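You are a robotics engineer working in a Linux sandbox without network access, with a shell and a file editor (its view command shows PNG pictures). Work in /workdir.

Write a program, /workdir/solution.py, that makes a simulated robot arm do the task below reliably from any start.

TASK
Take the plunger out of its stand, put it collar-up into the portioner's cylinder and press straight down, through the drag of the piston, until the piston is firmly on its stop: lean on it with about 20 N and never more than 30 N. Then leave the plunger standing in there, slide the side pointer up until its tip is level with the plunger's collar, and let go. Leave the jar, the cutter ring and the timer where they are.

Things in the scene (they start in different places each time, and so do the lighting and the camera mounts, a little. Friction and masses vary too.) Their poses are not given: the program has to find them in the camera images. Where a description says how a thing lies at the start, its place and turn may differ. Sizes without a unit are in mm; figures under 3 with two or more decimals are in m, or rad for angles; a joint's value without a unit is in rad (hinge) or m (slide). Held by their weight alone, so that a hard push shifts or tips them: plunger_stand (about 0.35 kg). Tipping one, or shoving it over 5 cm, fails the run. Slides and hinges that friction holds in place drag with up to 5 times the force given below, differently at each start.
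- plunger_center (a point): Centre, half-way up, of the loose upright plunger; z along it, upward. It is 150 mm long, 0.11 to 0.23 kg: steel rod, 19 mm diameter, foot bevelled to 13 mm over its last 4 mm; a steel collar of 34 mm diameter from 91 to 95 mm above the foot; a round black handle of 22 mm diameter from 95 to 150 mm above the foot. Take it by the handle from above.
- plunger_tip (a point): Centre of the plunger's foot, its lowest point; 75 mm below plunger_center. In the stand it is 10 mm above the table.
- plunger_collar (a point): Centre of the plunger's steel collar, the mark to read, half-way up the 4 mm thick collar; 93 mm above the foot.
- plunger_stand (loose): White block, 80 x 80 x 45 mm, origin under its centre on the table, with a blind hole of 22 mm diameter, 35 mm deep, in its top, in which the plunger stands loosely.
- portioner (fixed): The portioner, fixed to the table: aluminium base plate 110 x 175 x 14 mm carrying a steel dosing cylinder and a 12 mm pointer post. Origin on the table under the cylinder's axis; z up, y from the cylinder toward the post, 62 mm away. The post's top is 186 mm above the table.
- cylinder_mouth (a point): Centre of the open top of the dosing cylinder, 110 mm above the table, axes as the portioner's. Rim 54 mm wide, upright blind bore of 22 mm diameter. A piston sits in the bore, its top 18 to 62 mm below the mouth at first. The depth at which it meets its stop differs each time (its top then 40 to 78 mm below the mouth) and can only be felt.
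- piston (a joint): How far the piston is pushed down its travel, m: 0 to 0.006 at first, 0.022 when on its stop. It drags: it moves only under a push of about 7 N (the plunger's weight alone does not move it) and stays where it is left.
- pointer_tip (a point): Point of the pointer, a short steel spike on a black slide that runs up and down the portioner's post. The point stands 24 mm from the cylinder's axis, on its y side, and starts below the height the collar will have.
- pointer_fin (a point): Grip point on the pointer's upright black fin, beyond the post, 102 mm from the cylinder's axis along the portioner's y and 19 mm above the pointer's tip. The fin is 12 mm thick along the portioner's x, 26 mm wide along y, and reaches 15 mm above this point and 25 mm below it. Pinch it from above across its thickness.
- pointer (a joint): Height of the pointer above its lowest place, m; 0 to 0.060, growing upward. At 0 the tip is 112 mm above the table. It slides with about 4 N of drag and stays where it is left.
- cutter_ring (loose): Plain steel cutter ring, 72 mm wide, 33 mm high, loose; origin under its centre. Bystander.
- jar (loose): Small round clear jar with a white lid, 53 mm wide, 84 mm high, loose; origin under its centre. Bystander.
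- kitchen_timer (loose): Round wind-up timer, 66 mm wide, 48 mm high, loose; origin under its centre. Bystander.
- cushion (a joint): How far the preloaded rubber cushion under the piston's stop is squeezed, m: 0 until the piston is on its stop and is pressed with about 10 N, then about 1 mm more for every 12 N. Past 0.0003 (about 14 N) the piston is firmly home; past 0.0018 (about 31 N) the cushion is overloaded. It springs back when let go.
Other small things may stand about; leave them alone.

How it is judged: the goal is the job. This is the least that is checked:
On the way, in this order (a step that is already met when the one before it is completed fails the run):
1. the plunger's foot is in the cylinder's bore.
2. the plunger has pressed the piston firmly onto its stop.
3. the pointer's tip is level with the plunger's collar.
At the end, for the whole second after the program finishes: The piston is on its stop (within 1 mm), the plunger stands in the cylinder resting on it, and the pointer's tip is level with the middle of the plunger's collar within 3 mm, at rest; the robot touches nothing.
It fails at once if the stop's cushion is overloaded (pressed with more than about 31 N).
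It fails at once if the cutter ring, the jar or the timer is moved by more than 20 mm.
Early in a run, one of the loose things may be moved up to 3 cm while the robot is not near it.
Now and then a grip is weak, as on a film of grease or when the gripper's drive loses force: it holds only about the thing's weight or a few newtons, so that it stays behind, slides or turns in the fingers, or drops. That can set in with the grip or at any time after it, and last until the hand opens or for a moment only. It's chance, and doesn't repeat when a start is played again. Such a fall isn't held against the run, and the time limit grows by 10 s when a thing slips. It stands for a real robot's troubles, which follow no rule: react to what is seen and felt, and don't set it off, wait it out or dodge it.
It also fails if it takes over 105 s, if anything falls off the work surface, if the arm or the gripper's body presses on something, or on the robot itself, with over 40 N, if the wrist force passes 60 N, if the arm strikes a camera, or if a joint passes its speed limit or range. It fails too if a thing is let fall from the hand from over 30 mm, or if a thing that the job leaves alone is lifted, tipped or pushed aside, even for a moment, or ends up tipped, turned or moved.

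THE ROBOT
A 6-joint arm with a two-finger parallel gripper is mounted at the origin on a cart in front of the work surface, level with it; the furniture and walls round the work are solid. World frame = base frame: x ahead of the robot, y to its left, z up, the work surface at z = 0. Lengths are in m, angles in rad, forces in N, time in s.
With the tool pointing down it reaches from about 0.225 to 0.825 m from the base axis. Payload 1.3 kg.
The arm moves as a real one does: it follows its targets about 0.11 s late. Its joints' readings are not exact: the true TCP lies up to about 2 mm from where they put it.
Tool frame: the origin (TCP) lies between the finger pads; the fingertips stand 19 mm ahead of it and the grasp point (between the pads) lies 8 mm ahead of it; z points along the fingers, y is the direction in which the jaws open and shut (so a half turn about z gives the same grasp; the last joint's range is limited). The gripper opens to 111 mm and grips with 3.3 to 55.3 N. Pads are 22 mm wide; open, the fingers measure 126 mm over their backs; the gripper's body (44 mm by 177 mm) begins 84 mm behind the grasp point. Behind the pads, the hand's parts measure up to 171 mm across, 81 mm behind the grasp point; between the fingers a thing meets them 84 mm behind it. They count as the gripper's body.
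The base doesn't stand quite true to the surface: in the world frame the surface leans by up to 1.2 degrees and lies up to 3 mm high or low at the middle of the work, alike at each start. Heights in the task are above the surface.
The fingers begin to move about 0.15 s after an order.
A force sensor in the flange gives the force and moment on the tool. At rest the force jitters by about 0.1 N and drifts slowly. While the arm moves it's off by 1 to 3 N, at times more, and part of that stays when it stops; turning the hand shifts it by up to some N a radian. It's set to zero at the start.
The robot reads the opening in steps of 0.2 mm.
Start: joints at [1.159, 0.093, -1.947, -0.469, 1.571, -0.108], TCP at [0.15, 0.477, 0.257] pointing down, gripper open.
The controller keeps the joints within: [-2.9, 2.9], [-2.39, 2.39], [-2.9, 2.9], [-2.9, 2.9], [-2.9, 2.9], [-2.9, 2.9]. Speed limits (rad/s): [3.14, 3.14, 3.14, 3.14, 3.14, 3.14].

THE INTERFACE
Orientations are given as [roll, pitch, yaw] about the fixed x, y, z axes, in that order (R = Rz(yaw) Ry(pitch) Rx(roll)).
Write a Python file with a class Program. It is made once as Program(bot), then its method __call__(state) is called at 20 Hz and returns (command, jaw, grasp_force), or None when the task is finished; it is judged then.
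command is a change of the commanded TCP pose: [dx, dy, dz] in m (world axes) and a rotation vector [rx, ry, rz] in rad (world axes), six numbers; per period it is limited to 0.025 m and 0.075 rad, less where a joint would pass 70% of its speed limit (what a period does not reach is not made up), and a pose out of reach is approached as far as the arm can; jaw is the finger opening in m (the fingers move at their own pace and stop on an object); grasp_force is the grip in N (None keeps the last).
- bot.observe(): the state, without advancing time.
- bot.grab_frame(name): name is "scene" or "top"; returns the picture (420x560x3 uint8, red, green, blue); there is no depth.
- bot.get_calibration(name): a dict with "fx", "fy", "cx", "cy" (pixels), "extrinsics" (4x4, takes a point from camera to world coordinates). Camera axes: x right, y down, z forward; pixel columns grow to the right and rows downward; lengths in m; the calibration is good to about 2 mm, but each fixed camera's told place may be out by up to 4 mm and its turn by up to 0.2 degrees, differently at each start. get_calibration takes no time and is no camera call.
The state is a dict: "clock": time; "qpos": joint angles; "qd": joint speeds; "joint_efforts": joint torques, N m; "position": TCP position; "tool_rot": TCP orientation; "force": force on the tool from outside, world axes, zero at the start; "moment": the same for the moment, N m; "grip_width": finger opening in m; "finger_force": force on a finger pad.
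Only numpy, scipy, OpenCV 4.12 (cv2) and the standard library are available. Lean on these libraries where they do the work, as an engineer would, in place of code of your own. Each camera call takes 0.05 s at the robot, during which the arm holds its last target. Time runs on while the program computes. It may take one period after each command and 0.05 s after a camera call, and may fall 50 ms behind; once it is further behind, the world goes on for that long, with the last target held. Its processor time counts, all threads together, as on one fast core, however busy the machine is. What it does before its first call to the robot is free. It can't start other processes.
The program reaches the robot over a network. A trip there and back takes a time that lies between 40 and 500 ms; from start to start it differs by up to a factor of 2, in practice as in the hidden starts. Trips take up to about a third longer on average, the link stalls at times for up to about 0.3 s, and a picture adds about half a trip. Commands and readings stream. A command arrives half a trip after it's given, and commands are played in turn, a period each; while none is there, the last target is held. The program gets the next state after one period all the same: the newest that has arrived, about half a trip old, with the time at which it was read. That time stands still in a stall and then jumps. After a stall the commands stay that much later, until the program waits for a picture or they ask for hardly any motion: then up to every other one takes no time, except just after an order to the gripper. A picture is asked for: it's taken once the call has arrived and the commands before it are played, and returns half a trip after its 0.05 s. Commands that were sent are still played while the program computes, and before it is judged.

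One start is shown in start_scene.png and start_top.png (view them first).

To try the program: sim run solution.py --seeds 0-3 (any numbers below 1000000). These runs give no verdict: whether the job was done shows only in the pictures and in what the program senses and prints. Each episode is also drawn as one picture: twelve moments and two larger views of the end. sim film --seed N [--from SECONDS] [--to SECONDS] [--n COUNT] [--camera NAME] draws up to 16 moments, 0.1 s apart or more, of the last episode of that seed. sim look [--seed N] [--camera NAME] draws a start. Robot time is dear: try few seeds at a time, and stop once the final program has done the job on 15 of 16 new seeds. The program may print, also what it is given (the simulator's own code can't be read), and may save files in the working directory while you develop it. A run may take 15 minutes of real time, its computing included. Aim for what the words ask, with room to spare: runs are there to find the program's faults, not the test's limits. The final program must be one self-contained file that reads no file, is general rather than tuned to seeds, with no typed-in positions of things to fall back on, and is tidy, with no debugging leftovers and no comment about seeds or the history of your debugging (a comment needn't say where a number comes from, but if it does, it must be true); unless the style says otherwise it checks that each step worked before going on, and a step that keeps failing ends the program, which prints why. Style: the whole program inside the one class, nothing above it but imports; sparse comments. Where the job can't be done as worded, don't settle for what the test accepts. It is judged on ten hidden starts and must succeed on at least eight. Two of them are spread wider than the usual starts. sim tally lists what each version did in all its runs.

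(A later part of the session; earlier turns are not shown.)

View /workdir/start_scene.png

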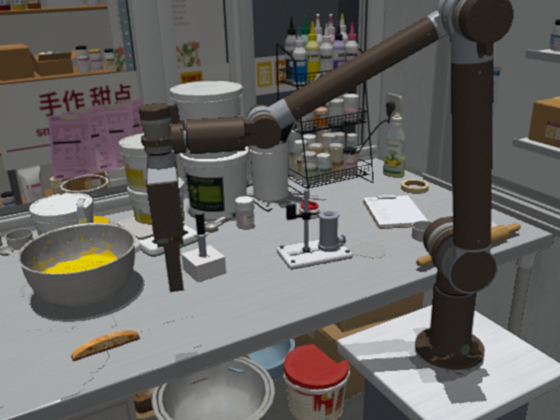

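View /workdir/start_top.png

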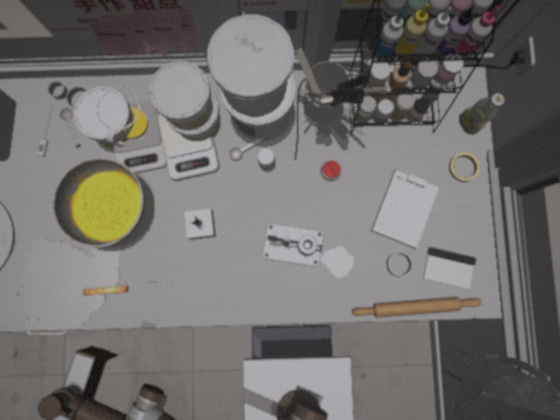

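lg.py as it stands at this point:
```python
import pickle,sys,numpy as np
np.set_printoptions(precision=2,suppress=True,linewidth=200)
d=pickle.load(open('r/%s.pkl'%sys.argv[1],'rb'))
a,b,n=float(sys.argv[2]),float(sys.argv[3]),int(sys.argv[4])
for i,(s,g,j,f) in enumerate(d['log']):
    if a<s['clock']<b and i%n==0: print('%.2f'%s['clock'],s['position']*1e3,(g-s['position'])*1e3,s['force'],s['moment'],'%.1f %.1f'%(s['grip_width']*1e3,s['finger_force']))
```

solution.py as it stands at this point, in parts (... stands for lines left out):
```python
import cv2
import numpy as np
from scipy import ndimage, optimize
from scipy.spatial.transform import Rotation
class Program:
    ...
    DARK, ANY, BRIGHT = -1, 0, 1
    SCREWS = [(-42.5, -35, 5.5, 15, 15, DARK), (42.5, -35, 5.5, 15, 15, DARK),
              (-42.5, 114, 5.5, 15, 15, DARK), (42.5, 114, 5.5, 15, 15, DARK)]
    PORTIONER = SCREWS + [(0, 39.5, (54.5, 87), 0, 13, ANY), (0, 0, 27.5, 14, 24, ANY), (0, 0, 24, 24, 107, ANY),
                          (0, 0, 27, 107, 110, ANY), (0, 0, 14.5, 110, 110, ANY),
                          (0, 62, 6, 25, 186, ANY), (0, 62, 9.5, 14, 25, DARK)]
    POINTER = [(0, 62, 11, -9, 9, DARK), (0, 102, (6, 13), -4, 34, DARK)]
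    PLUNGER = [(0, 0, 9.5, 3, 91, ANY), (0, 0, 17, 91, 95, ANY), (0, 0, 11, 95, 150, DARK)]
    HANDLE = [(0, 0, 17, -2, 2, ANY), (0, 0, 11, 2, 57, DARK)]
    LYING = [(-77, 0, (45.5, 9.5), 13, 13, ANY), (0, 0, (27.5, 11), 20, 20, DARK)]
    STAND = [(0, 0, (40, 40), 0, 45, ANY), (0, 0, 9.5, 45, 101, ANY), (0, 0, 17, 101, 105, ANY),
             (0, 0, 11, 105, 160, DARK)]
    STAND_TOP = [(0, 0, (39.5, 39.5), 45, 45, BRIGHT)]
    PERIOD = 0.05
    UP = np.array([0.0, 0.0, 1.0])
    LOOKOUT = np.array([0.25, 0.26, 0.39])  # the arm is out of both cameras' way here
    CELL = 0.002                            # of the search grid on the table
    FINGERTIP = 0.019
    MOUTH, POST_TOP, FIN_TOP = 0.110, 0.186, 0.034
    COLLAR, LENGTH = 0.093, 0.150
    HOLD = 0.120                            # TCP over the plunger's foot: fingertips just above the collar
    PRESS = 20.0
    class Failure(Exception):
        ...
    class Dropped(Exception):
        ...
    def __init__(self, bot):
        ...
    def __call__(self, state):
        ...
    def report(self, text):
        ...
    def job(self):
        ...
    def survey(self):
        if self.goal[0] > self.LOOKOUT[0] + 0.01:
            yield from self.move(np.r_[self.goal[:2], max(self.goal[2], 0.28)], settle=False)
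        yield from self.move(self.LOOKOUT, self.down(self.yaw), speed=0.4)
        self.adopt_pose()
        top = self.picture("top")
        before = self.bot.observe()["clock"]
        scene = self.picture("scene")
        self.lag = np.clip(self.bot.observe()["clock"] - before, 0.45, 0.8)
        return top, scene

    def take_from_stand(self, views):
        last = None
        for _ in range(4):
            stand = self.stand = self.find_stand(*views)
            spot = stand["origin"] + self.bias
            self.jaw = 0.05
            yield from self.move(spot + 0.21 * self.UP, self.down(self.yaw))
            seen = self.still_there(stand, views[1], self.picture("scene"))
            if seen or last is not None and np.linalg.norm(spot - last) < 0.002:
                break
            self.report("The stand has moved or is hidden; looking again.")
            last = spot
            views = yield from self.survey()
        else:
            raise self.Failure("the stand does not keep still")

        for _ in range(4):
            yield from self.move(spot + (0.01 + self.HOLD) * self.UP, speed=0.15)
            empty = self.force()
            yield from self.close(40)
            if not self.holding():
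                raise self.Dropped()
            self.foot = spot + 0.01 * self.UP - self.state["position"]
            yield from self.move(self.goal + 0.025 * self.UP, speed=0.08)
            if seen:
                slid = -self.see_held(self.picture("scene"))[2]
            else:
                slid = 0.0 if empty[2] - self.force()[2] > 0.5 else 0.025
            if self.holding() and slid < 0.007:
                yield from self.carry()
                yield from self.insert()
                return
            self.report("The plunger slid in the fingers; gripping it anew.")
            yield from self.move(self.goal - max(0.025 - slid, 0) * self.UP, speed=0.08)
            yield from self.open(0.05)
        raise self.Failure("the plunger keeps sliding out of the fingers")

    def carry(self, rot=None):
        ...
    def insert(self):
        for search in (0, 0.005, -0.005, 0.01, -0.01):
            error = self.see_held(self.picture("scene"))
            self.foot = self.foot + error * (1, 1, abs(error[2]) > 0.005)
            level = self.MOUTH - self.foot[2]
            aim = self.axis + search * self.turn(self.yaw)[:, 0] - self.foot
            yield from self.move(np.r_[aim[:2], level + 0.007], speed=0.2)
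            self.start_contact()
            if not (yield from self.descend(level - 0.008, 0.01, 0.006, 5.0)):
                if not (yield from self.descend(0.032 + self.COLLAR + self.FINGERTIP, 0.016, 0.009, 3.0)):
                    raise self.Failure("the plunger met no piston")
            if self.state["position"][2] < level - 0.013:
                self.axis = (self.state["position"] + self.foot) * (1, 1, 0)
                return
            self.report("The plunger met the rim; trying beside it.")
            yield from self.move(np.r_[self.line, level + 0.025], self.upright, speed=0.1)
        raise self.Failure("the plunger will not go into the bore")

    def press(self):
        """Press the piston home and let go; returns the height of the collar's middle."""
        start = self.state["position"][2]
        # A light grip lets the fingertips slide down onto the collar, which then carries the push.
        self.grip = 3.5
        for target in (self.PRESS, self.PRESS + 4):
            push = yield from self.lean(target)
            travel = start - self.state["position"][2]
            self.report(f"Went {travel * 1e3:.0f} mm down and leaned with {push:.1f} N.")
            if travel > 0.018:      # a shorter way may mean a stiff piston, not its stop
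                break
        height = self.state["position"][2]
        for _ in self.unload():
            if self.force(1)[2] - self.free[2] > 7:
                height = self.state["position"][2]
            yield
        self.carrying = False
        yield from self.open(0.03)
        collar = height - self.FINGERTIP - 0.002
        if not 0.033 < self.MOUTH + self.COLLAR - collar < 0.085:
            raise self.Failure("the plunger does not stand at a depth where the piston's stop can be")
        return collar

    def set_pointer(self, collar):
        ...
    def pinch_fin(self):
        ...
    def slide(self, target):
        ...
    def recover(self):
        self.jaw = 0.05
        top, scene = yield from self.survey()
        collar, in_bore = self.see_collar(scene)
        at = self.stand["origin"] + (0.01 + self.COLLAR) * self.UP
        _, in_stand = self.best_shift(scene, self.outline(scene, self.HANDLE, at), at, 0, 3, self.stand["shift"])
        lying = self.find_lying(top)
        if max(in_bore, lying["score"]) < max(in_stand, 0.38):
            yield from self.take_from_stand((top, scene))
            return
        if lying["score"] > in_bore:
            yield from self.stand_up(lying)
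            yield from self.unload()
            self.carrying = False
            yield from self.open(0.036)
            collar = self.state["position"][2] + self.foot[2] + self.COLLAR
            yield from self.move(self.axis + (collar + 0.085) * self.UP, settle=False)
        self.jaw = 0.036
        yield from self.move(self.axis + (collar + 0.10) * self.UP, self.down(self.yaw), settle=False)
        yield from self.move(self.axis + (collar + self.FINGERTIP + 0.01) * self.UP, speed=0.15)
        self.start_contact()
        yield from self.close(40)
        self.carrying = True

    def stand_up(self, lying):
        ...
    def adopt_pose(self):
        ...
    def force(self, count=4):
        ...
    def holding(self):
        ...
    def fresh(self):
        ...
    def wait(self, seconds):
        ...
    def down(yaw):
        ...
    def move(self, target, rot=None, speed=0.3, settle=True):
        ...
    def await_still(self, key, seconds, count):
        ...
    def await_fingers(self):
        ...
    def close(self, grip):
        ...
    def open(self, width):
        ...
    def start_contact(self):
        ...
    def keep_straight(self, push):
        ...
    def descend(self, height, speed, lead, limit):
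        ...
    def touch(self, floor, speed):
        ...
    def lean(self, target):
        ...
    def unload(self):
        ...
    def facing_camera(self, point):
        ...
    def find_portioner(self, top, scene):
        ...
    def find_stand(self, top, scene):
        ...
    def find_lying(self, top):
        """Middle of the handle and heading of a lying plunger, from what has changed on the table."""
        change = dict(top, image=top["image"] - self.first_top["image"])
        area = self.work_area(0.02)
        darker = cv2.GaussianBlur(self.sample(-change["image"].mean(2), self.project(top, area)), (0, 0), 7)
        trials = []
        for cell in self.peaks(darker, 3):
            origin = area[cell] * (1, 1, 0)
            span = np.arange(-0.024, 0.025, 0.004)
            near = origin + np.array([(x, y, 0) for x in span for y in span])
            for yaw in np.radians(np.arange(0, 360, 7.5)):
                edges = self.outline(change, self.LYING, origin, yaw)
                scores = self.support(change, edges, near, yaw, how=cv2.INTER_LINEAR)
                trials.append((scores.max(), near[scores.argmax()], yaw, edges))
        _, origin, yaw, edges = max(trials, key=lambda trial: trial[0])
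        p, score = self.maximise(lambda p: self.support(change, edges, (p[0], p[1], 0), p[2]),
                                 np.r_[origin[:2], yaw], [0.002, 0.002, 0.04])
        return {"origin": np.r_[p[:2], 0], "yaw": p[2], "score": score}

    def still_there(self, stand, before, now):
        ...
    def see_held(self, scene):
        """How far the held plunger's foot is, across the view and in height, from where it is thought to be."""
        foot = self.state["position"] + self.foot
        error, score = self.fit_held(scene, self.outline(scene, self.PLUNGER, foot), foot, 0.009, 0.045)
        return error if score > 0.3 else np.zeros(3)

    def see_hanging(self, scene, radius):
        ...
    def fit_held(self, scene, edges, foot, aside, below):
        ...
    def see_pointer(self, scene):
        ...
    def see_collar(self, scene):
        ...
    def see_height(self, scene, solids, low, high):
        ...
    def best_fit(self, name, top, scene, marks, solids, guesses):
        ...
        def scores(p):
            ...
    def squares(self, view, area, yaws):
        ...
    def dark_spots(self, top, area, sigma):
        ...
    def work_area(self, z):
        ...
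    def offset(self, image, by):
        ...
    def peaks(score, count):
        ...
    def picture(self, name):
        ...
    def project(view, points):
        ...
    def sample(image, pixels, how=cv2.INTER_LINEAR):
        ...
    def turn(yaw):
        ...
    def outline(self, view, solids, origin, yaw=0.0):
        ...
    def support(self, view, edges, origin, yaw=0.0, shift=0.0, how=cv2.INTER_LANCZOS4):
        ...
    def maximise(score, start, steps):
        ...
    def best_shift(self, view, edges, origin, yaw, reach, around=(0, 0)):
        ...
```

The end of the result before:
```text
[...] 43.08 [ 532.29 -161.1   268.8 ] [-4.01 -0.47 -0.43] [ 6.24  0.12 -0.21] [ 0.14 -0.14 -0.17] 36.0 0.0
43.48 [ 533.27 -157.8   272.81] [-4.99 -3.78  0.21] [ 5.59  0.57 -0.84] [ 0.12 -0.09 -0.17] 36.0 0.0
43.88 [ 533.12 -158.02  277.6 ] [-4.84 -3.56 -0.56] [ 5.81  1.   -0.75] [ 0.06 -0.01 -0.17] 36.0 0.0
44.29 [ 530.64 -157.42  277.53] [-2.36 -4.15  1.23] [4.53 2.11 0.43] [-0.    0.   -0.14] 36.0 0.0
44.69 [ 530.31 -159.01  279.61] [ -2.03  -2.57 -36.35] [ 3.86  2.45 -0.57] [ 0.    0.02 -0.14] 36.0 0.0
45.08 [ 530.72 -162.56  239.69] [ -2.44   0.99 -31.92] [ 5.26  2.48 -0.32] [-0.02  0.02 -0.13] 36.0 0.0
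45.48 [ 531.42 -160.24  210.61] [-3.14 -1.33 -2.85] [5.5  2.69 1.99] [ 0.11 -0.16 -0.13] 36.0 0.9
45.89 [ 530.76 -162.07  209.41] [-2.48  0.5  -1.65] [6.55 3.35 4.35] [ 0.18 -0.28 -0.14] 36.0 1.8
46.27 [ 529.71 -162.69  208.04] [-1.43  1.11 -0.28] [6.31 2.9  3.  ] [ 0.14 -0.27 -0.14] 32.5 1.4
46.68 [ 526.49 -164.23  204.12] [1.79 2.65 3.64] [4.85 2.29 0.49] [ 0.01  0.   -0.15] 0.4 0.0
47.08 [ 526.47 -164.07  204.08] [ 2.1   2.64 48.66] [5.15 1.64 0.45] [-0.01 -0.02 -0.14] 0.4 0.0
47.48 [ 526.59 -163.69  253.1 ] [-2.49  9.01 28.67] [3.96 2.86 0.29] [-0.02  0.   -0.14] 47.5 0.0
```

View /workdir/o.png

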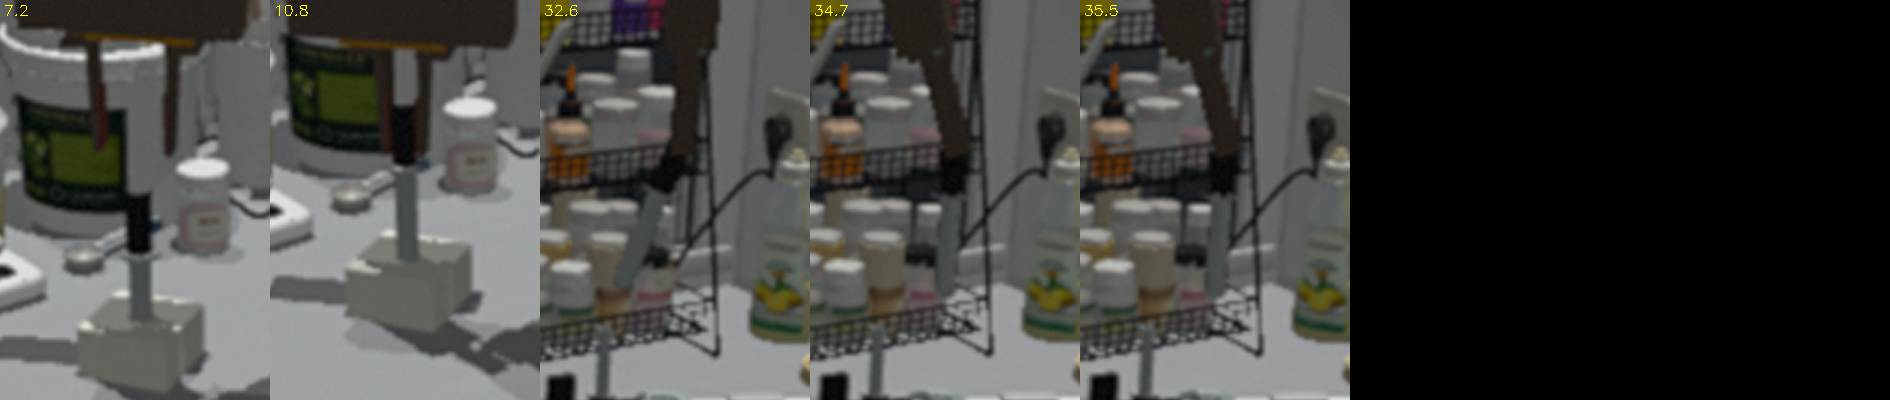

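```bash
cd /workdir; sim film --seed 13 --from 38 --to 47 --n 12; ls -t pics | head -1
```

```text
picture: /workdir/pics/part_2_13.png
part_2_13.png
```

View /workdir/pics/part_2_13.png

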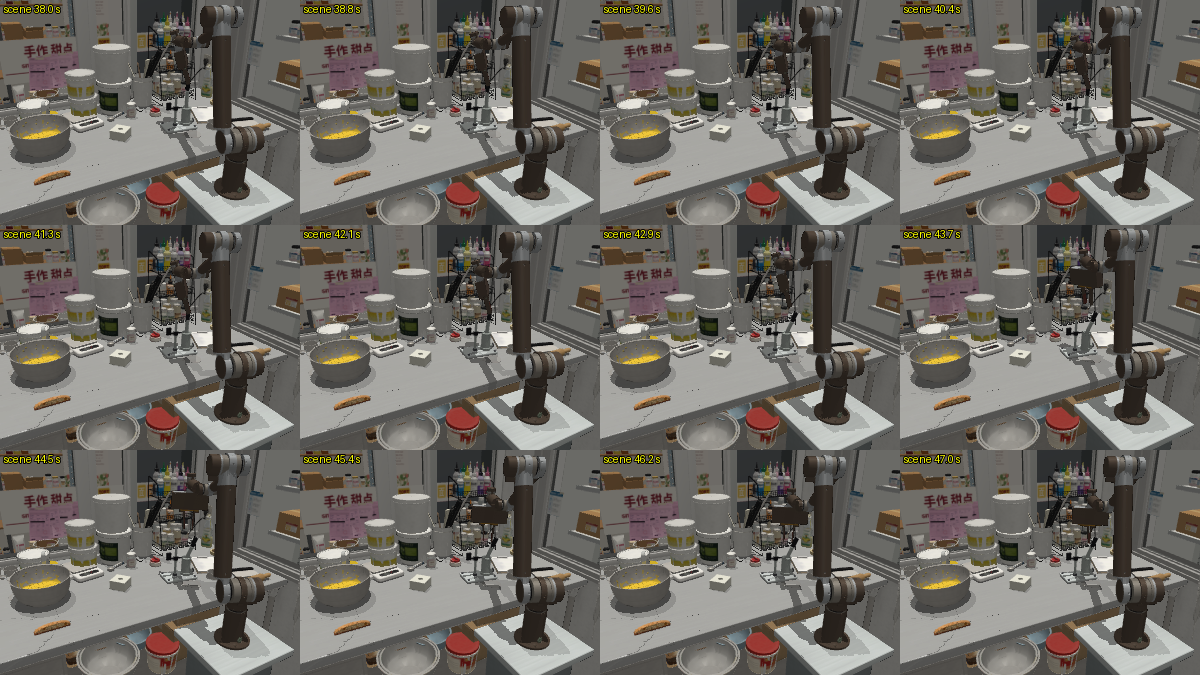

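```bash
cd /workdir; python3 - <<'E'
s=open('solution.py').read()
def rep(a,b):
    global s
    assert a in s,a
    s=s.replace(a,b)
rep('''                self.axis = (self.state["position"] + self.foot) * (1, 1, 0)
''','''                foot = self.state["position"] + self.foot
                self.axis, self.piston_top = foot * (1, 1, 0), foot[2]
''')
rep('''        start = self.state["position"][2]
        # A light''','''        over_collar = self.FINGERTIP + 0.002
        # A light''')
rep('''            travel = start - self.state["position"][2]
            self.report(f"Went {travel * 1e3:.0f} mm down and leaned with {push:.1f} N.")
            if travel > 0.018:      # a shorter way may mean a stiff piston, not its stop
''','''            stroke = self.piston_top - (self.state["position"][2] - over_collar - self.COLLAR)
            self.report(f"The piston went about {stroke * 1e3:.0f} mm down and bears {push:.1f} N.")
            if stroke > 0.013:      # a shorter stroke may mean a stiff piston, not its stop
''')
rep('collar = height - self.FINGERTIP - 0.002','collar = height - over_collar')
rep('''            yield from self.stand_up(lying)
''','''            yield from self.stand_up(lying)
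            yield from self.lean(self.PRESS - 4)    # deep enough to stand straight while it is gripped anew
''')
rep('''        self.jaw = 0.036
        yield from self.move(self.axis + (collar + 0.10)''','''        else:
            self.piston_top = collar - self.COLLAR
        self.jaw = 0.055
        yield from self.move(self.axis + (collar + 0.10)''')
rep("            if seen or last is not None and np.linalg.norm(spot - last) < 0.002:","            if seen or (last is not None and np.linalg.norm(spot - last) < 0.002):")
open('solution.py','w').write(s)
E
F='grep -v -e drawn -e printed -e origin.*shift'
echo table 0.4 > fault.txt; sim run dev.py --seeds 13-14 | $F
```

```text
seed 13: ran (26.98 s, 2.61 s of it while the program computed)
  peaks (forces smoothed over 0.04 s; joint_speed as a share of its limit): {'wrist_N': 10.11, 'joint_speed': 0.3}
    inject 14.075
     15.0 s  The plunger is not in the hand; looking for it.
     25.4 s  Giving up: something is in the way of the fallen plunger.
    saved 433024
seed 14: ran (99.67 s, 3.4 s of it while the program computed)
  peaks (forces smoothed over 0.04 s; joint_speed as a share of its limit): {'wrist_N': 21.09, 'joint_speed': 0.41}
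    inject 14.675
     15.6 s  The plunger is not in the hand; looking for it.
     73.8 s  The piston went about 19 mm down and bears 18.9 N.
     83.7 s  The pointer's tip is -16.9 mm from the collar.
     96.6 s  The pointer's tip is +0.3 mm from the collar.
    saved 409222
2 run
```

View /workdir/pics/film_49_13.png

```bash
cd /workdir; ls -t pics | head -3; python3 lg.py 433024 21 26 6 | cut -c1-110; sim run solution.py --seeds 100-107 | grep -v printed
```

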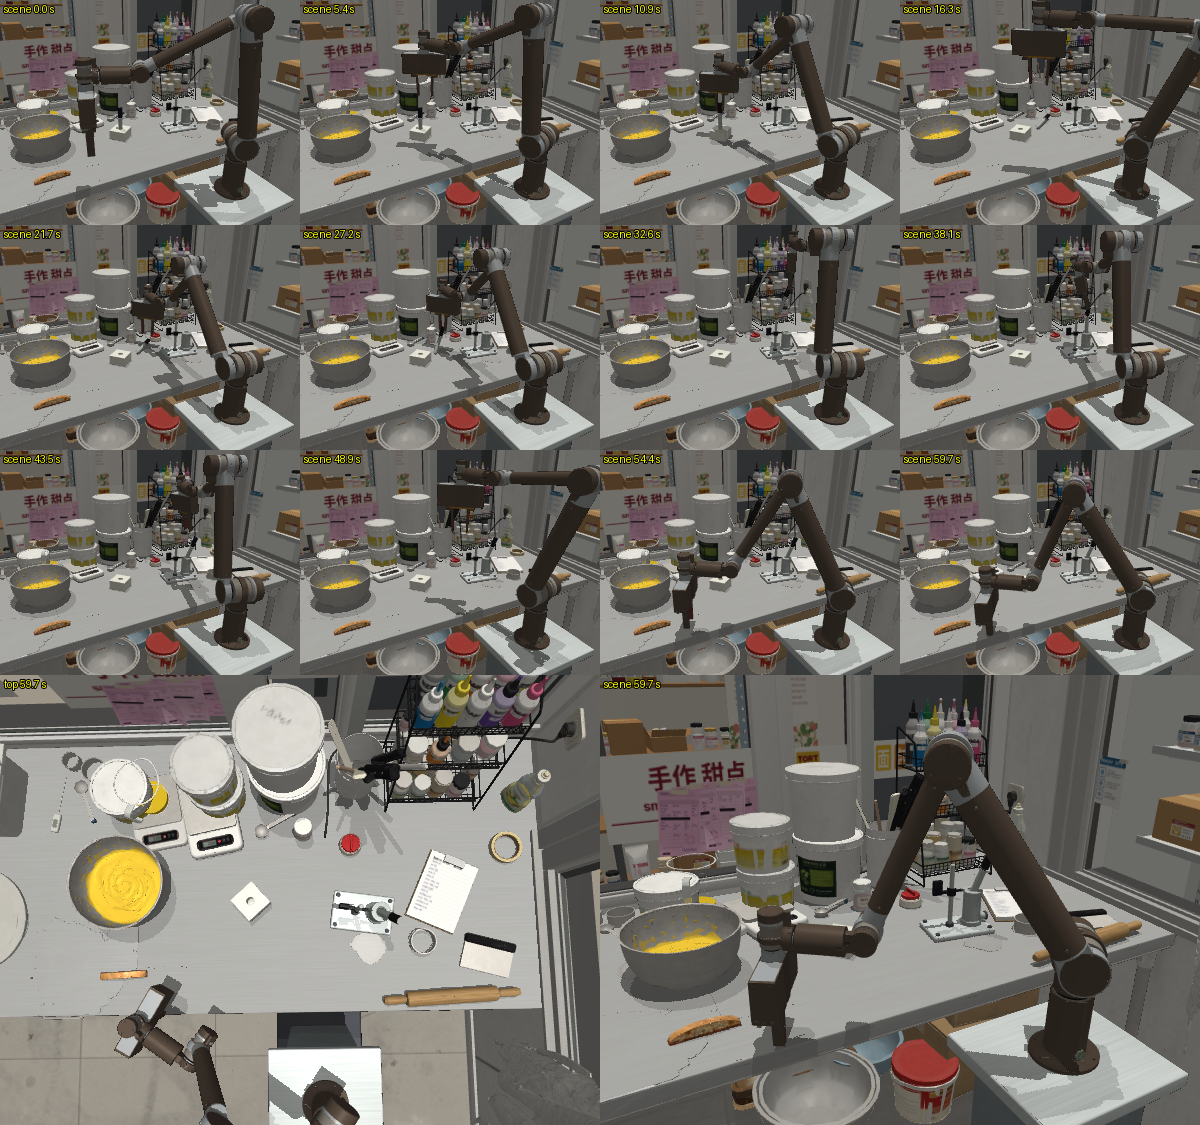

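```text
film_51_14.png
film_51_13.png
part_2_13.png
21.26 [607.1  -44.02 275.04] [ 51.27 -41.81 -11.7 ] [ 7.28  1.63 -1.37] [-0.01  0.   -0.18] 50.1 0.0
21.51 [647.22 -78.62 263.11] [ 42.67 -33.91  -9.54] [ 5.35  0.47 -0.8 ] [-0.02 -0.   -0.16] 50.1 0.0
21.85 [ 674.75 -111.9   254.66] [ 26.69 -10.4   -4.66] [ 5.07 -1.88 -0.38] [-0.28  0.07 -0.17] 50.1 0.0
22.16 [ 694.42 -115.3   251.74] [  7.01  -7.   -31.63] [ 6.37  0.83 -0.79] [-0.01 -0.02 -0.17] 50.1 0.0
22.45 [ 702.42 -124.04  248.9 ] [ -0.98   1.73 -93.3 ] [4.95 1.15 0.35] [ 0.    0.04 -0.17] 50.1 0.0
22.75 [ 705.24 -121.57  214.46] [  -3.81   -0.73 -120.21] [ 5.64  1.33 -0.17] [-0.01  0.02 -0.18] 50.1 0.0
23.06 [ 704.96 -123.84  146.2 ] [ -3.53   1.54 -73.44] [ 5.82  1.43 -0.42] [-0.    0.01 -0.17] 50.1 0.0
23.34 [ 704.62 -123.77   91.27] [ -3.18   1.47 -18.51] [ 6.48  0.65 -1.1 ] [ 0.01  0.01 -0.15] 50.1 0.0
23.65 [ 703.78 -123.56   74.24] [-2.35  1.25 -2.48] [5.67 0.53 0.19] [-0.01  0.01 -0.16] 50.1 0.0
23.95 [ 703.02 -123.12   73.31] [-1.48  0.74 -5.55] [5.37 0.75 0.05] [ 0.    0.01 -0.15] 50.1 0.0
24.24 [ 702.59 -122.97   69.73] [-0.72  0.41 -7.76] [ 5.35  0.93 -0.02] [ 0.01  0.01 -0.18] 50.1 0.0
24.54 [ 703.07 -123.1    64.68] [-0.88  0.34 -8.  ] [5.61 0.76 0.28] [-0.01  0.01 -0.17] 50.1 0.0
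24.85 [ 703.58 -123.2    59.35] [-1.22  0.27 -8.  ] [5.46 0.97 0.16] [-0.    0.01 -0.15] 50.1 0.0
25.16 [ 703.65 -123.52   53.33] [-1.22  0.54 -7.86] [5.45 0.83 0.46] [ 0.01  0.   -0.16] 50.1 0.0
25.45 [ 706.1  -123.92   51.81] [-3.93  0.97 -7.83] [4.26 0.74 6.41] [ 0.05  0.12 -0.14] 49.9 3.1
seed 100: ran (63.18 s, 1.14 s of it while the program computed)
  peaks (forces smoothed over 0.04 s; joint_speed as a share of its limit): {'wrist_N': 21.11, 'joint_speed': 0.39}
     35.7 s  The piston went about 19 mm down and bears 18.9 N.
     46.8 s  The pointer's tip is -21.1 mm from the collar.
     60.2 s  The pointer's tip is +0.7 mm from the collar.
seed 101: ran (56.6 s, 0.95 s of it while the program computed)
  peaks (forces smoothed over 0.04 s; joint_speed as a share of its limit): {'wrist_N': 17.69, 'joint_speed': 0.38}
     30.8 s  The piston went about 22 mm down and bears 19.1 N.
     40.7 s  The pointer's tip is -37.3 mm from the collar.
     53.6 s  The pointer's tip is -0.9 mm from the collar.
seed 102: ran (62.03 s, 0.99 s of it while the program computed)
  peaks (forces smoothed over 0.04 s; joint_speed as a share of its limit): {'wrist_N': 18.37, 'joint_speed': 0.38}
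     36.3 s  The piston went about 20 mm down and bears 19.0 N.
     46.3 s  The pointer's tip is -25.4 mm from the collar.
     59.1 s  The pointer's tip is -0.1 mm from the collar.
seed 103: ran (60.6 s, 0.82 s of it while the program computed)
  peaks (forces smoothed over 0.04 s; joint_speed as a share of its limit): {'wrist_N': 19.03, 'joint_speed': 0.39}
     34.5 s  The piston went about 23 mm down and bears 19.3 N.
     45.3 s  The pointer's tip is -41.3 mm from the collar.
     57.8 s  The pointer's tip is -0.1 mm from the collar.
seed 104: ran (57.03 s, 1.04 s of it while the program computed)
  peaks (forces smoothed over 0.04 s; joint_speed as a share of its limit): {'wrist_N': 19.4, 'joint_speed': 0.38}
     30.7 s  The piston went about 23 mm down and bears 19.6 N.
     40.6 s  The pointer's tip is -32.2 mm from the collar.
     54.1 s  The pointer's tip is +0.1 mm from the collar.
seed 105: ran (62.65 s, 1.03 s of it while the program computed)
  peaks (forces smoothed over 0.04 s; joint_speed as a share of its limit): {'wrist_N': 22.12, 'joint_speed': 0.39}
     35.1 s  The piston went about 23 mm down and bears 19.3 N.
     44.9 s  The pointer's tip is -38.0 mm from the collar.
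     60.0 s  The pointer's tip is +0.8 mm from the collar.
seed 106: ran (60.06 s, 0.88 s of it while the program computed)
  peaks (forces smoothed over 0.04 s; joint_speed as a share of its limit): {'wrist_N': 19.78, 'joint_speed': 0.38}
     34.1 s  The piston went about 20 mm down and bears 20.1 N.
     44.5 s  The pointer's tip is -13.5 mm from the collar.
     57.4 s  The pointer's tip is +0.0 mm from the collar.
seed 107: ran (69.38 s, 0.78 s of it while the program computed)
  peaks (forces smoothed over 0.04 s; joint_speed as a share of its limit): {'wrist_N': 17.62, 'joint_speed': 0.38}
     41.4 s  The piston went about 24 mm down and bears 18.9 N.
     51.6 s  The pointer's tip is -19.9 mm from the collar.
     66.4 s  The pointer's tip is -0.5 mm from the collar.
seed 100 drawn, picture: /workdir/pics/film_59_100.png
seed 101 drawn, picture: /workdir/pics/film_59_101.png
seed 102 drawn, picture: /workdir/pics/film_59_102.png
seed 103 drawn, picture: /workdir/pics/film_59_103.png
seed 104 drawn, picture: /workdir/pics/film_59_104.png
seed 105 drawn, picture: /workdir/pics/film_59_105.png
seed 106 drawn, picture: /workdir/pics/film_59_106.png
seed 107 drawn, picture: /workdir/pics/film_59_107.png
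8 run
```

View /workdir/pics/film_51_13.png

```bash
cd /workdir; cat > ends.py <<'E'
import cv2,numpy as np,sys
I=[cv2.putText(cv2.resize(cv2.imread(f)[675+150:675+330,600+190:600+430],None,fx=2,fy=2,interpolation=cv2.INTER_CUBIC),f[-7:-4],(5,20),0,.7,(0,255,255),2) for f in sys.argv[1:]]
cv2.imwrite('o.png',np.vstack([np.hstack(I[i:i+4]) for i in range(0,len(I),4)]))
E
python3 ends.py pics/film_59_10?.png
```

View /workdir/o.png

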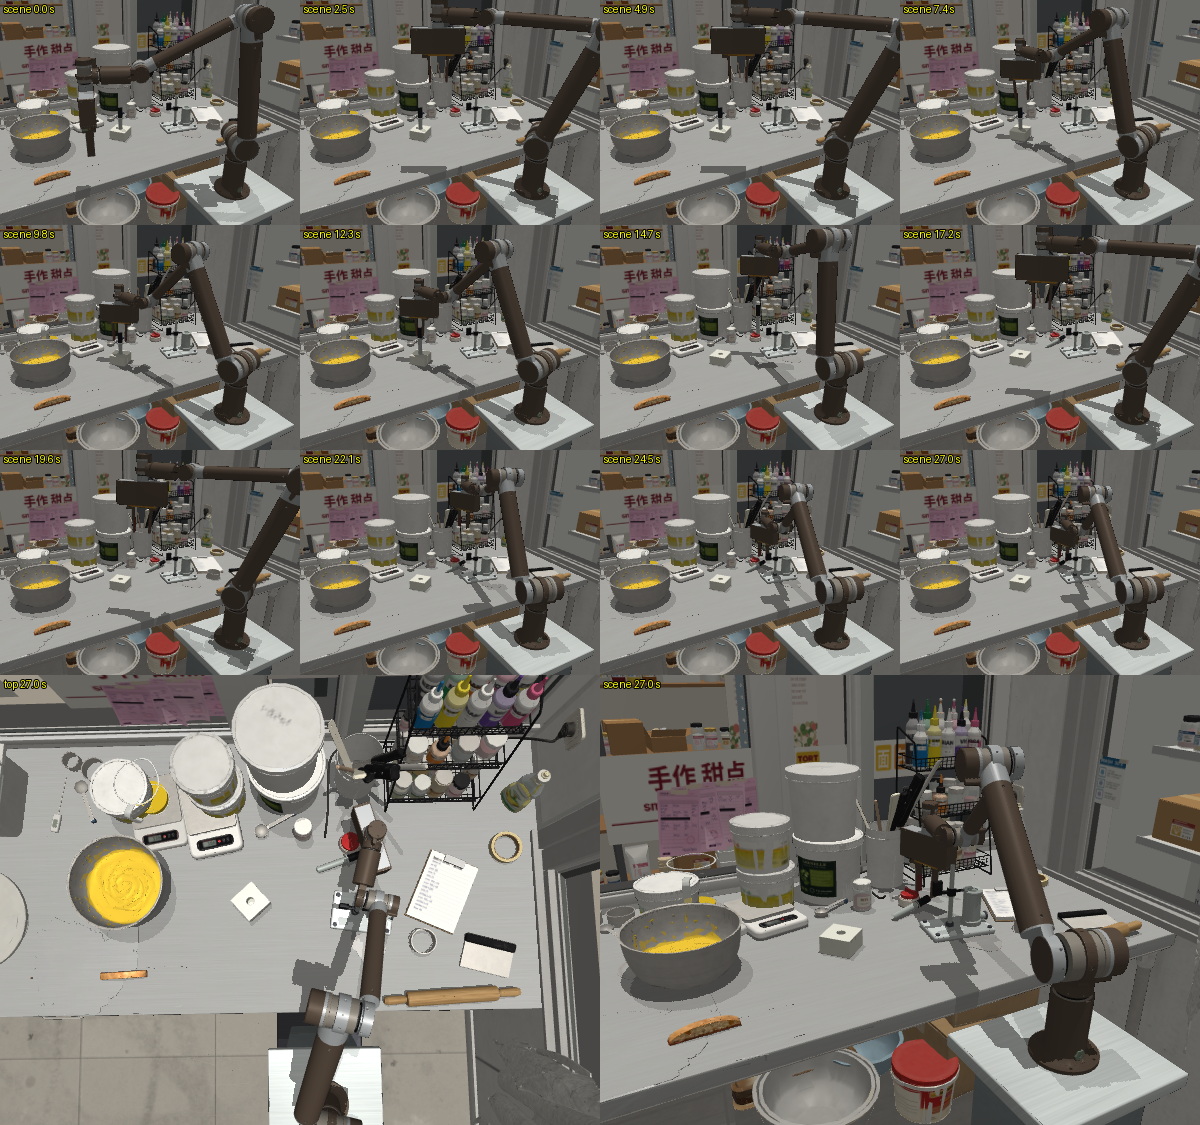

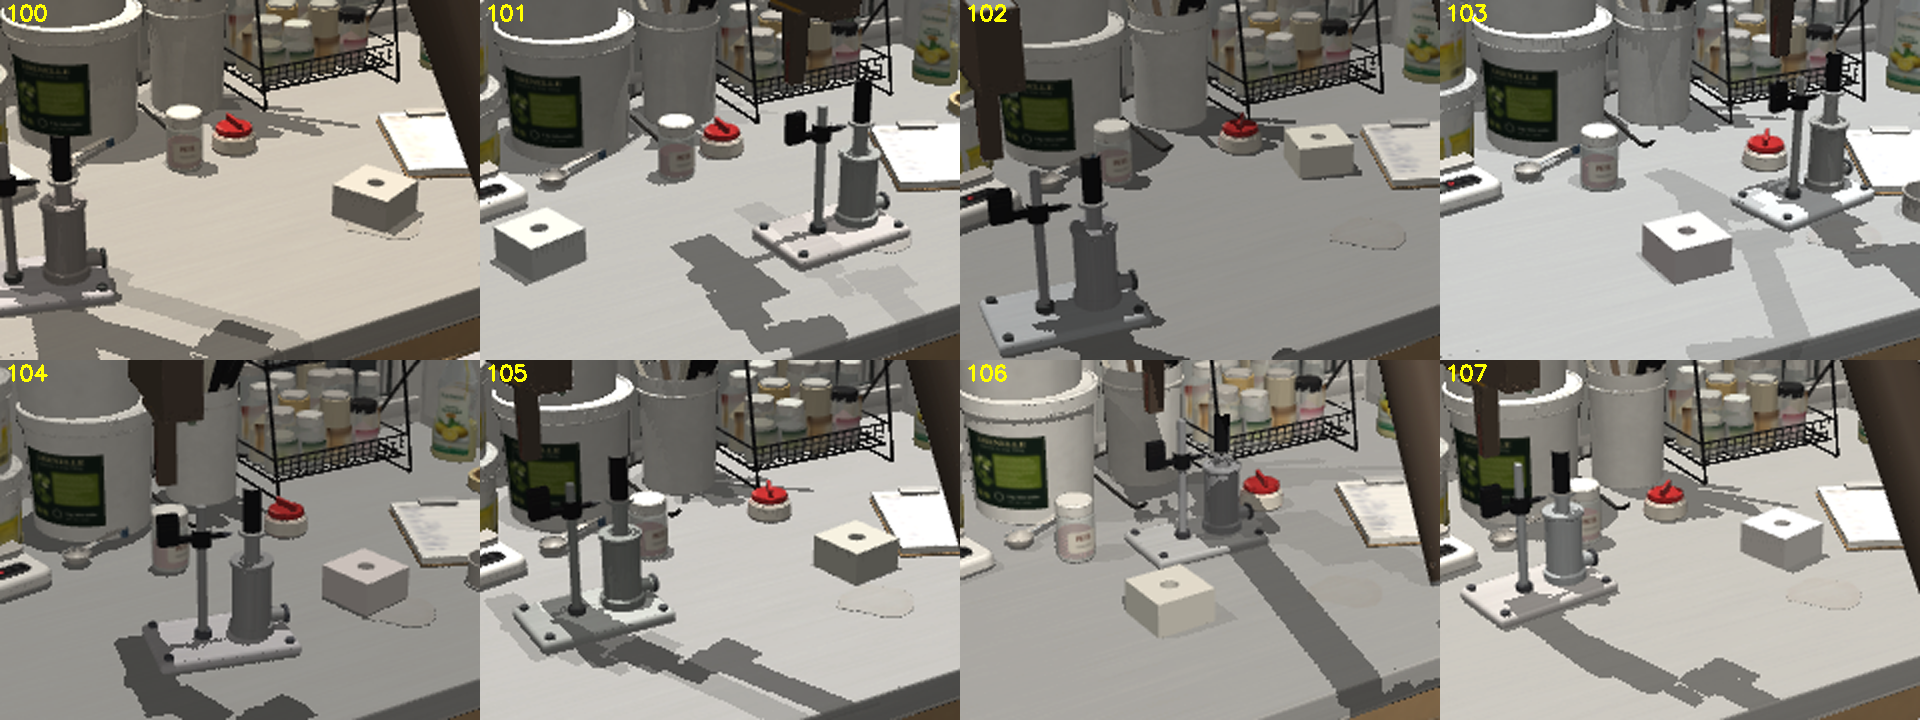

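```bash
cd /workdir; python3 - <<'E'
s=open('solution.py').read()
def rep(a,b):
    global s
    assert a in s,a
    s=s.replace(a,b)
rep('''        area = self.work_area(0.02)
''','''        area = self.work_area(0.02)[:, 25:]     # without the near strip, where the arm itself shows
''')
rep('''        self.jaw = 0.05
        top, scene = yield''','''        self.jaw = 0.042
        top, scene = yield''')
rep('''        top = self.picture("top")
        before = self.bot.observe()["clock"]
        scene = self.picture("scene")
        self.lag = np.clip(self.bot.observe()["clock"] - before, 0.45, 0.8)
        return top, scene
''','''        views, clocks = [], [self.bot.observe()["clock"]]
        for name in ("top", "scene"):
            views.append(self.picture(name))
            clocks.append(self.bot.observe()["clock"])
        # Fetching a picture takes about as long as a command needs to show in the readings.
        self.lag = np.clip(np.diff(clocks).min(), 0.45, 0.8)
        return views
''')
open('solution.py','w').write(s)
E
awk 'length>120' solution.py; sim run solution.py --seeds 200-207 | grep -v -e printed -e drawn | cut -c1-130; sed -n '/def find_portioner/,$p' solution.py
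```

```text
seed 200: ran (61.8 s, 1.08 s of it while the program computed)
  peaks (forces smoothed over 0.04 s; joint_speed as a share of its limit): {'wrist_N': 22.45, 'joint_speed': 0.4}
     35.8 s  The piston went about 25 mm down and bears 18.6 N.
     46.2 s  The pointer's tip is -19.8 mm from the collar.
     59.2 s  The pointer's tip is +0.8 mm from the collar.
seed 201: ran (61.13 s, 1.12 s of it while the program computed)
  peaks (forces smoothed over 0.04 s; joint_speed as a share of its limit): {'wrist_N': 21.53, 'joint_speed': 0.4}
     35.6 s  The piston went about 25 mm down and bears 19.2 N.
     45.3 s  The pointer's tip is -33.1 mm from the collar.
     58.8 s  The pointer's tip is +0.0 mm from the collar.
seed 202: ran (62.6 s, 1.34 s of it while the program computed)
  peaks (forces smoothed over 0.04 s; joint_speed as a share of its limit): {'wrist_N': 18.01, 'joint_speed': 0.39}
     35.2 s  The piston went about 24 mm down and bears 19.1 N.
     45.0 s  The pointer's tip is -40.0 mm from the collar.
     59.8 s  The pointer's tip is -1.3 mm from the collar.
seed 203: ran (60.08 s, 1.07 s of it while the program computed)
  peaks (forces smoothed over 0.04 s; joint_speed as a share of its limit): {'wrist_N': 18.17, 'joint_speed': 0.39}
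     32.6 s  The piston went about 13 mm down and bears 19.2 N.
     43.2 s  The pointer's tip is -17.8 mm from the collar.
     57.0 s  The pointer's tip is +0.2 mm from the collar.
seed 204: ran (76.38 s, 1.07 s of it while the program computed)
  peaks (forces smoothed over 0.04 s; joint_speed as a share of its limit): {'wrist_N': 23.34, 'joint_speed': 0.39}
     36.2 s  The piston went about 22 mm down and bears 18.7 N.
     46.1 s  The pointer's tip is -14.2 mm from the collar.
     60.1 s  The pointer's tip is +2.0 mm from the collar.
     73.4 s  The pointer's tip is +1.4 mm from the collar.
seed 205: ran (60.68 s, 2.33 s of it while the program computed)
  peaks (forces smoothed over 0.04 s; joint_speed as a share of its limit): {'wrist_N': 21.16, 'joint_speed': 0.39}
     34.6 s  The piston went about 23 mm down and bears 19.8 N.
     44.1 s  The pointer's tip is -34.8 mm from the collar.
     57.8 s  The pointer's tip is +0.7 mm from the collar.
seed 206: ran (58.91 s, 0.92 s of it while the program computed)
  peaks (forces smoothed over 0.04 s; joint_speed as a share of its limit): {'wrist_N': 21.37, 'joint_speed': 0.39}
     32.5 s  The piston went about 21 mm down and bears 18.7 N.
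     42.0 s  The pointer's tip is -46.1 mm from the collar.
     56.5 s  The pointer's tip is +0.3 mm from the collar.
seed 207: ran (62.28 s, 0.81 s of it while the program computed)
  peaks (forces smoothed over 0.04 s; joint_speed as a share of its limit): {'wrist_N': 20.4, 'joint_speed': 0.39}
     35.6 s  The piston went about 25 mm down and bears 19.1 N.
     45.2 s  The pointer's tip is -31.1 mm from the collar.
     59.5 s  The pointer's tip is -0.1 mm from the collar.
8 run
    def find_portioner(self, top, scene):
        area = self.work_area(0.015)
        spots = cv2.dilate(self.dark_spots(top, area, 1.0), np.ones((2, 2)))
        screws = np.array([(x, y, 0) for x, y, *_ in self.SCREWS]) / 1e3
        middle = screws.mean(0)
        yaws = np.radians(np.arange(-90, 90, 2))
        scores = np.array([sum(self.offset(spots, s) for s in (screws - middle) @ self.turn(yaw).T) for yaw in yaws])
        guesses = [(area[cell] * (1, 1, 0) - self.turn(yaw) @ middle, yaw) for cell in self.peaks(scores.max(0), 3)
                   for yaw in yaws[scores[:, cell[0], cell[1]].argmax()] + np.array([0, np.pi])]
        return self.best_fit("portioner", top, scene, self.SCREWS, self.PORTIONER, guesses)

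    def find_stand(self, top, scene):
        area = self.work_area(0.045)
        yaws = np.radians(np.arange(0, 90, 7.5))
        scores = self.squares(top, area, yaws)
        scores += [cv2.dilate(score, np.ones((7, 7))) for score in self.squares(scene, area, yaws)]
        handle = cv2.dilate(self.dark_spots(top, self.work_area(0.13), 2.0), np.ones((3, 3)))
        guesses = [(area[cell] * (1, 1, 0), yaws[scores[:, cell[0], cell[1]].argmax()])
                   for cell in self.peaks(scores.max(0) + 0.6 * handle, 5)]
        return self.best_fit("plunger's stand", top, scene, self.STAND_TOP, self.STAND, guesses)

    def find_lying(self, top):
        """Middle of the handle and heading of a lying plunger, from what has changed on the table."""
        change = dict(top, image=top["image"] - self.first_top["image"])
        area = self.work_area(0.02)[:, 25:]     # without the near strip, where the arm itself shows
        darker = cv2.GaussianBlur(self.sample(-change["image"].mean(2), self.project(top, area)), (0, 0), 7)
        trials = []
        for cell in self.peaks(darker, 3):
            origin = area[cell] * (1, 1, 0)
            span = np.arange(-0.024, 0.025, 0.004)
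            near = origin + np.array([(x, y, 0) for x in span for y in span])
            for yaw in np.radians(np.arange(0, 360, 7.5)):
                edges = self.outline(change, self.LYING, origin, yaw)
                scores = self.support(change, edges, near, yaw, how=cv2.INTER_LINEAR)
                trials.append((scores.max(), near[scores.argmax()], yaw, edges))
        _, origin, yaw, edges = max(trials, key=lambda trial: trial[0])
        p, score = self.maximise(lambda p: self.support(change, edges, (p[0], p[1], 0), p[2]),
                                 np.r_[origin[:2], yaw], [0.002, 0.002, 0.04])
        return {"origin": np.r_[p[:2], 0], "yaw": p[2], "score": score}

    def still_there(self, stand, before, now):
        """The hand's shadow can mislead the fit of the block, and clutter that of the handle: either may vouch."""
        for solids, origin in ((self.STAND, stand["origin"]), (self.HANDLE, stand["origin"] + 0.103 * self.UP)):
            edges = self.outline(now, solids, origin, stand["yaw"])
            (was, old), (lies, new) = (self.best_shift(view, edges, origin, stand["yaw"], 4.5, stand["shift"])
                                       for view in (before, now))
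            if np.linalg.norm(lies - was) < 0.6 and new > max(0.75 * old, 0.3):
                return True
        return False

    def see_held(self, scene):
        """How far the held plunger's foot is, across the view and in height, from where it is thought to be."""
        foot = self.state["position"] + self.foot
        error, score = self.fit_held(scene, self.outline(scene, self.PLUNGER, foot), foot, 0.009, 0.045)
        return error if score > 0.3 else np.zeros(3)

    def see_hanging(self, scene, radius):
        """Turn away from upright, about the line of sight, and foot of a plunger pinched `radius` from its foot."""
        change = dict(scene, image=-3 * np.minimum(np.abs(scene["image"] - self.first_scene["image"]), 25))
        pivot = self.state["position"] - 0.008 * self.UP
        edges = self.outline(scene, [(*solid[:5], self.DARK) for solid in self.PLUNGER], pivot - radius * self.UP)
        edges = {key: value[edges["points"][:, 2] < 0.12] for key, value in edges.items()}
        trials = []
        for angle in np.arange(-0.7, 0.71, 0.025):
            lean = Rotation.from_rotvec(angle * self.turn(self.yaw)[:, 0])
            turned = dict(edges, points=lean.apply(edges["points"]), normal=edges["normal"] @ self.turn(-angle)[:2, :2])
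            foot = pivot - radius * lean.apply(self.UP)
            error, score = self.fit_held(change, turned, foot, 0.027, 0.018)
            trials.append((score, lean, foot + error))
        return max(trials, key=lambda trial: trial[0])[1:]

    def fit_held(self, scene, edges, foot, aside, below):
        axes = np.array([self.turn(self.facing_camera(foot))[:, 1], self.UP])
        grid = np.array([(a, b) for a in np.arange(-aside, aside, 0.0015) for b in np.arange(-below, 0.012, 0.0015)])
        start = grid[self.support(scene, edges, foot + grid @ axes, 0, self.shift, cv2.INTER_LINEAR).argmax()]
        best, score = self.maximise(lambda p: self.support(scene, edges, foot + p @ axes, 0, self.shift),
                                    start, [0.001, 0.001])
        return best @ axes, score

    def see_pointer(self, scene):
        return self.see_height(scene, self.POINTER, 0.108, 0.176)[0]

    def see_collar(self, scene):
        return self.see_height(scene, self.HANDLE, 0.118, 0.192)

    def see_height(self, scene, solids, low, high):
        origin, yaw, shift = (self.portioner[key] for key in ("origin", "yaw", "shift"))
        edges = self.outline(scene, solids, origin + (low + high) / 2 * self.UP, yaw)
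        heights = np.arange(low, high, 0.0002)
        scores = self.support(scene, edges, origin + np.outer(heights, self.UP), yaw, shift)
        return heights[scores.argmax()], scores.max()

    def best_fit(self, name, top, scene, marks, solids, guesses):
        """Pose as the top camera sees it, and the shift in pixels that makes the scene camera agree."""
        trials = []
        for origin, yaw in guesses:
            above, aside = self.outline(top, marks, origin, yaw), self.outline(scene, solids, origin, yaw)
            nudge, score = self.best_shift(top, above, origin, yaw, 2.25)
            shift, more = self.best_shift(scene, aside, origin, yaw, 7.5)
            trials.append((score + more, origin, yaw, nudge, shift, above, aside))
        _, origin, yaw, nudge, shift, above, aside = max(trials, key=lambda trial: trial[0])
        seen = self.project(top, origin) + nudge
        ray = top["rot"] @ np.r_[(seen - top["centre"]) / top["focal"], 1]
        better = top["eye"] - ray * top["eye"][2] / ray[2]
        shift = shift + self.project(scene, origin) - self.project(scene, better)

        def scores(p):
            at = (p[0], p[1], 0)
            return np.r_[self.support(top, above, at, p[2]), self.support(scene, aside, at, p[2], p[3:])]

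        p, score = self.maximise(scores, np.r_[better[:2], yaw, shift], [0.001, 0.001, 0.02, 0.4, 0.4])
        if score < 0.75:
            raise self.Failure(f"the {name} is nowhere to be seen")
        return {"origin": np.r_[p[:2], 0], "yaw": p[2], "shift": p[3:]}

    def squares(self, view, area, yaws):
        """For each yaw, a map of how well the bright top of the stand fits."""
        flat = self.sample(view["image"].mean(2), self.project(view, area))
        gx, gy = (cv2.Sobel(flat, -1, *order, scale=0.2) for order in ((1, 0), (0, 1)))
        scores = np.zeros((len(yaws), *flat.shape), np.float32)
        for score, yaw in zip(scores, yaws):
            for angle in yaw + np.arange(4) * np.pi / 2:
                c, s = float(np.cos(angle)), float(np.sin(angle))
                edge = -c * gx - s * gy
                edge = np.maximum(edge, -0.3 * edge) / (np.abs(edge) + 5)
                for along in np.linspace(-0.032, 0.032, 9):
                    score += self.offset(edge, (0.04 * c - along * s, 0.04 * s + along * c)) / 36
        return scores

    def dark_spots(self, top, area, sigma):
        grey = np.log(top["image"].mean(2) + 10)
        blurred = cv2.GaussianBlur(grey, (0, 0), sigma)
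        xx, yy, xy = (cv2.Sobel(blurred, -1, *order, scale=0.25) for order in ((2, 0), (0, 2), (1, 1)))
        spot = np.maximum((xx + yy) / 2 - np.hypot((xx - yy) / 2, xy), 0) * sigma ** 2
        return self.sample(spot / (spot + 0.015), self.project(top, area))

    def work_area(self, z):
        x, y = np.meshgrid(np.arange(0.24, 0.76, self.CELL), np.arange(-0.42, 0.48, self.CELL))
        return np.dstack([x, y, np.full_like(x, z)])

    def offset(self, image, by):
        return np.roll(image, (-round(by[1] / self.CELL), -round(by[0] / self.CELL)), (0, 1))

    @staticmethod
    def peaks(score, count):
        cells = np.argwhere(score == ndimage.maximum_filter(score, 15))
        return [tuple(c) for c in cells[np.argsort(-score[tuple(cells.T)])[:count]]]

    # ---- pictures and edge models ----

    def picture(self, name):
        image = self.bot.grab_frame(name).astype(np.float32)
        cal = self.bot.get_calibration(name)
        pose = np.asarray(cal["extrinsics"])
        return {"image": cv2.GaussianBlur(image, (0, 0), 0.8 if name == "top" else 0.5),
                "rot": pose[:3, :3], "eye": pose[:3, 3],
                "focal": np.array([cal["fx"], cal["fy"]]), "centre": np.array([cal["cx"], cal["cy"]])}

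    @staticmethod
    def project(view, points):
        local = (points - view["eye"]) @ view["rot"]
        return local[..., :2] / local[..., 2:] * view["focal"] + view["centre"]

    @staticmethod
    def sample(image, pixels, how=cv2.INTER_LINEAR):
        return cv2.remap(image, pixels.astype(np.float32), None, how, borderMode=cv2.BORDER_REPLICATE)

    @staticmethod
    def turn(yaw):
        c, s = np.cos(yaw), np.sin(yaw)
        return np.array([[c, -s, 0], [s, c, 0], [0, 0, 1]])

    def outline(self, view, solids, origin, yaw=0.0):
        """Visible edge points of the solids, with their normals in the picture."""
        rot = self.turn(yaw)
        eye = (view["eye"] - origin) @ rot * 1e3
        rows = []
        for x, y, size, low, high, tone in solids:
            if np.isscalar(size):
                angle = np.linspace(0, 2 * np.pi, max(12, int(size * 2)), endpoint=False)
                ring = size * np.c_[np.cos(angle), np.sin(angle)]
                side = np.array([y - eye[1], eye[0] - x])
                uprights = np.outer([1, -1], side * size / np.linalg.norm(side))
            else:
                ring = uprights = np.array([[1, 1], [-1, 1], [-1, -1], [1, -1]]) * size
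            lines = [((*a, z), (*b, z)) for z in {low, high} for a, b in zip(ring, np.roll(ring, 1, 0))]
            lines += [((*a, low), (*a, high)) for a in uprights if high - low > 5]
            for a, b in np.array(lines) + (x, y, 0):
                count = max(1, int(np.linalg.norm(b - a) / 3))
                rows += [(*(a + (b - a) * (i + 0.5) / count), *(b - a), x, y, (low + high) / 2, tone)
                         for i in range(count)]
        points, tangent, middle, tone = np.split(np.array(rows), [3, 6, 9], axis=1)
        sight = (eye - points) / np.linalg.norm(eye - points, axis=1, keepdims=True)
        rays = points[:, None] + sight[:, None] * np.r_[1.5:12:1.5, 12:160:4][:, None]
        seen = np.ones(len(points), bool)
        for x, y, size, low, high, _ in solids:
            dx, dy = np.abs(rays[..., 0] - x), np.abs(rays[..., 1] - y)
            inside = np.hypot(dx, dy) < size - 0.3 if np.isscalar(size) else (dx < size[0]) & (dy < size[1])
            seen &= ~(inside & (rays[..., 2] > low) & (rays[..., 2] < high)).any(1)
        tangent = tangent / np.linalg.norm(tangent, axis=1, keepdims=True)
        at, ahead, inner = (self.project(view, p @ rot.T / 1e3 + origin) for p in (points, points + tangent, middle))
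        normal = (ahead - at) @ np.array([[0, 1], [-1, 0]])
        weight = np.linalg.norm(normal, axis=1) + 1e-9
        normal *= (np.where(((at - inner) * normal).sum(1) < 0, -1, 1) / weight)[:, None]
        return {"points": points[seen] / 1e3, "normal": normal[seen], "tone": tone[seen, 0],
                "weight": weight[seen] * (1 + np.abs(tone[seen, 0]))}

    def support(self, view, edges, origin, yaw=0.0, shift=0.0, how=cv2.INTER_LANCZOS4):
        """Mean edge strength, 0 to 1, under an outline; origin or shift may hold several trials."""
        points = edges["points"] @ self.turn(yaw).T + np.reshape(origin, (-1, 1, 3))
        at = self.project(view, points) + (np.reshape(shift, (-1, 1, 2)) if np.ndim(shift) else 0)
        step = (self.sample(view["image"], at + 0.6 * edges["normal"], how)
                - self.sample(view["image"], at - 0.6 * edges["normal"], how))
        third = np.full(3, 1 / 3, np.float32)
        tone, grey, contrast = edges["tone"], step @ third, np.sqrt(step ** 2 @ third)
        strength = np.select([tone == self.DARK, tone == self.BRIGHT], [grey, contrast - 2 * grey.clip(0)], contrast)
        strength = strength.clip(0)
        half = np.select([tone == self.DARK, tone == self.BRIGHT], [25, 8], 12)
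        return strength / (strength + half) @ edges["weight"] / edges["weight"].sum()

    @staticmethod
    def maximise(score, start, steps):
        steps = np.asarray(steps, float)
        simplex = np.vstack([np.zeros(len(steps)), np.eye(len(steps))])
        best = optimize.minimize(lambda u: -float(np.sum(score(start + u * steps))), simplex[0], method="Nelder-Mead",
                                 options={"initial_simplex": simplex, "xatol": 0.05, "fatol": 1e-3})
        return start + best.x * steps, -best.fun

    def best_shift(self, view, edges, origin, yaw, reach, around=(0, 0)):
        span = np.arange(-reach, reach + 0.1, 0.75)
        shifts = np.dstack(np.meshgrid(span, span)).reshape(-1, 2) + around
        start = shifts[self.support(view, edges, origin, yaw, shifts, cv2.INTER_LINEAR).argmax()]
        return self.maximise(lambda s: self.support(view, edges, origin, yaw, s), start, [0.4, 0.4])
```

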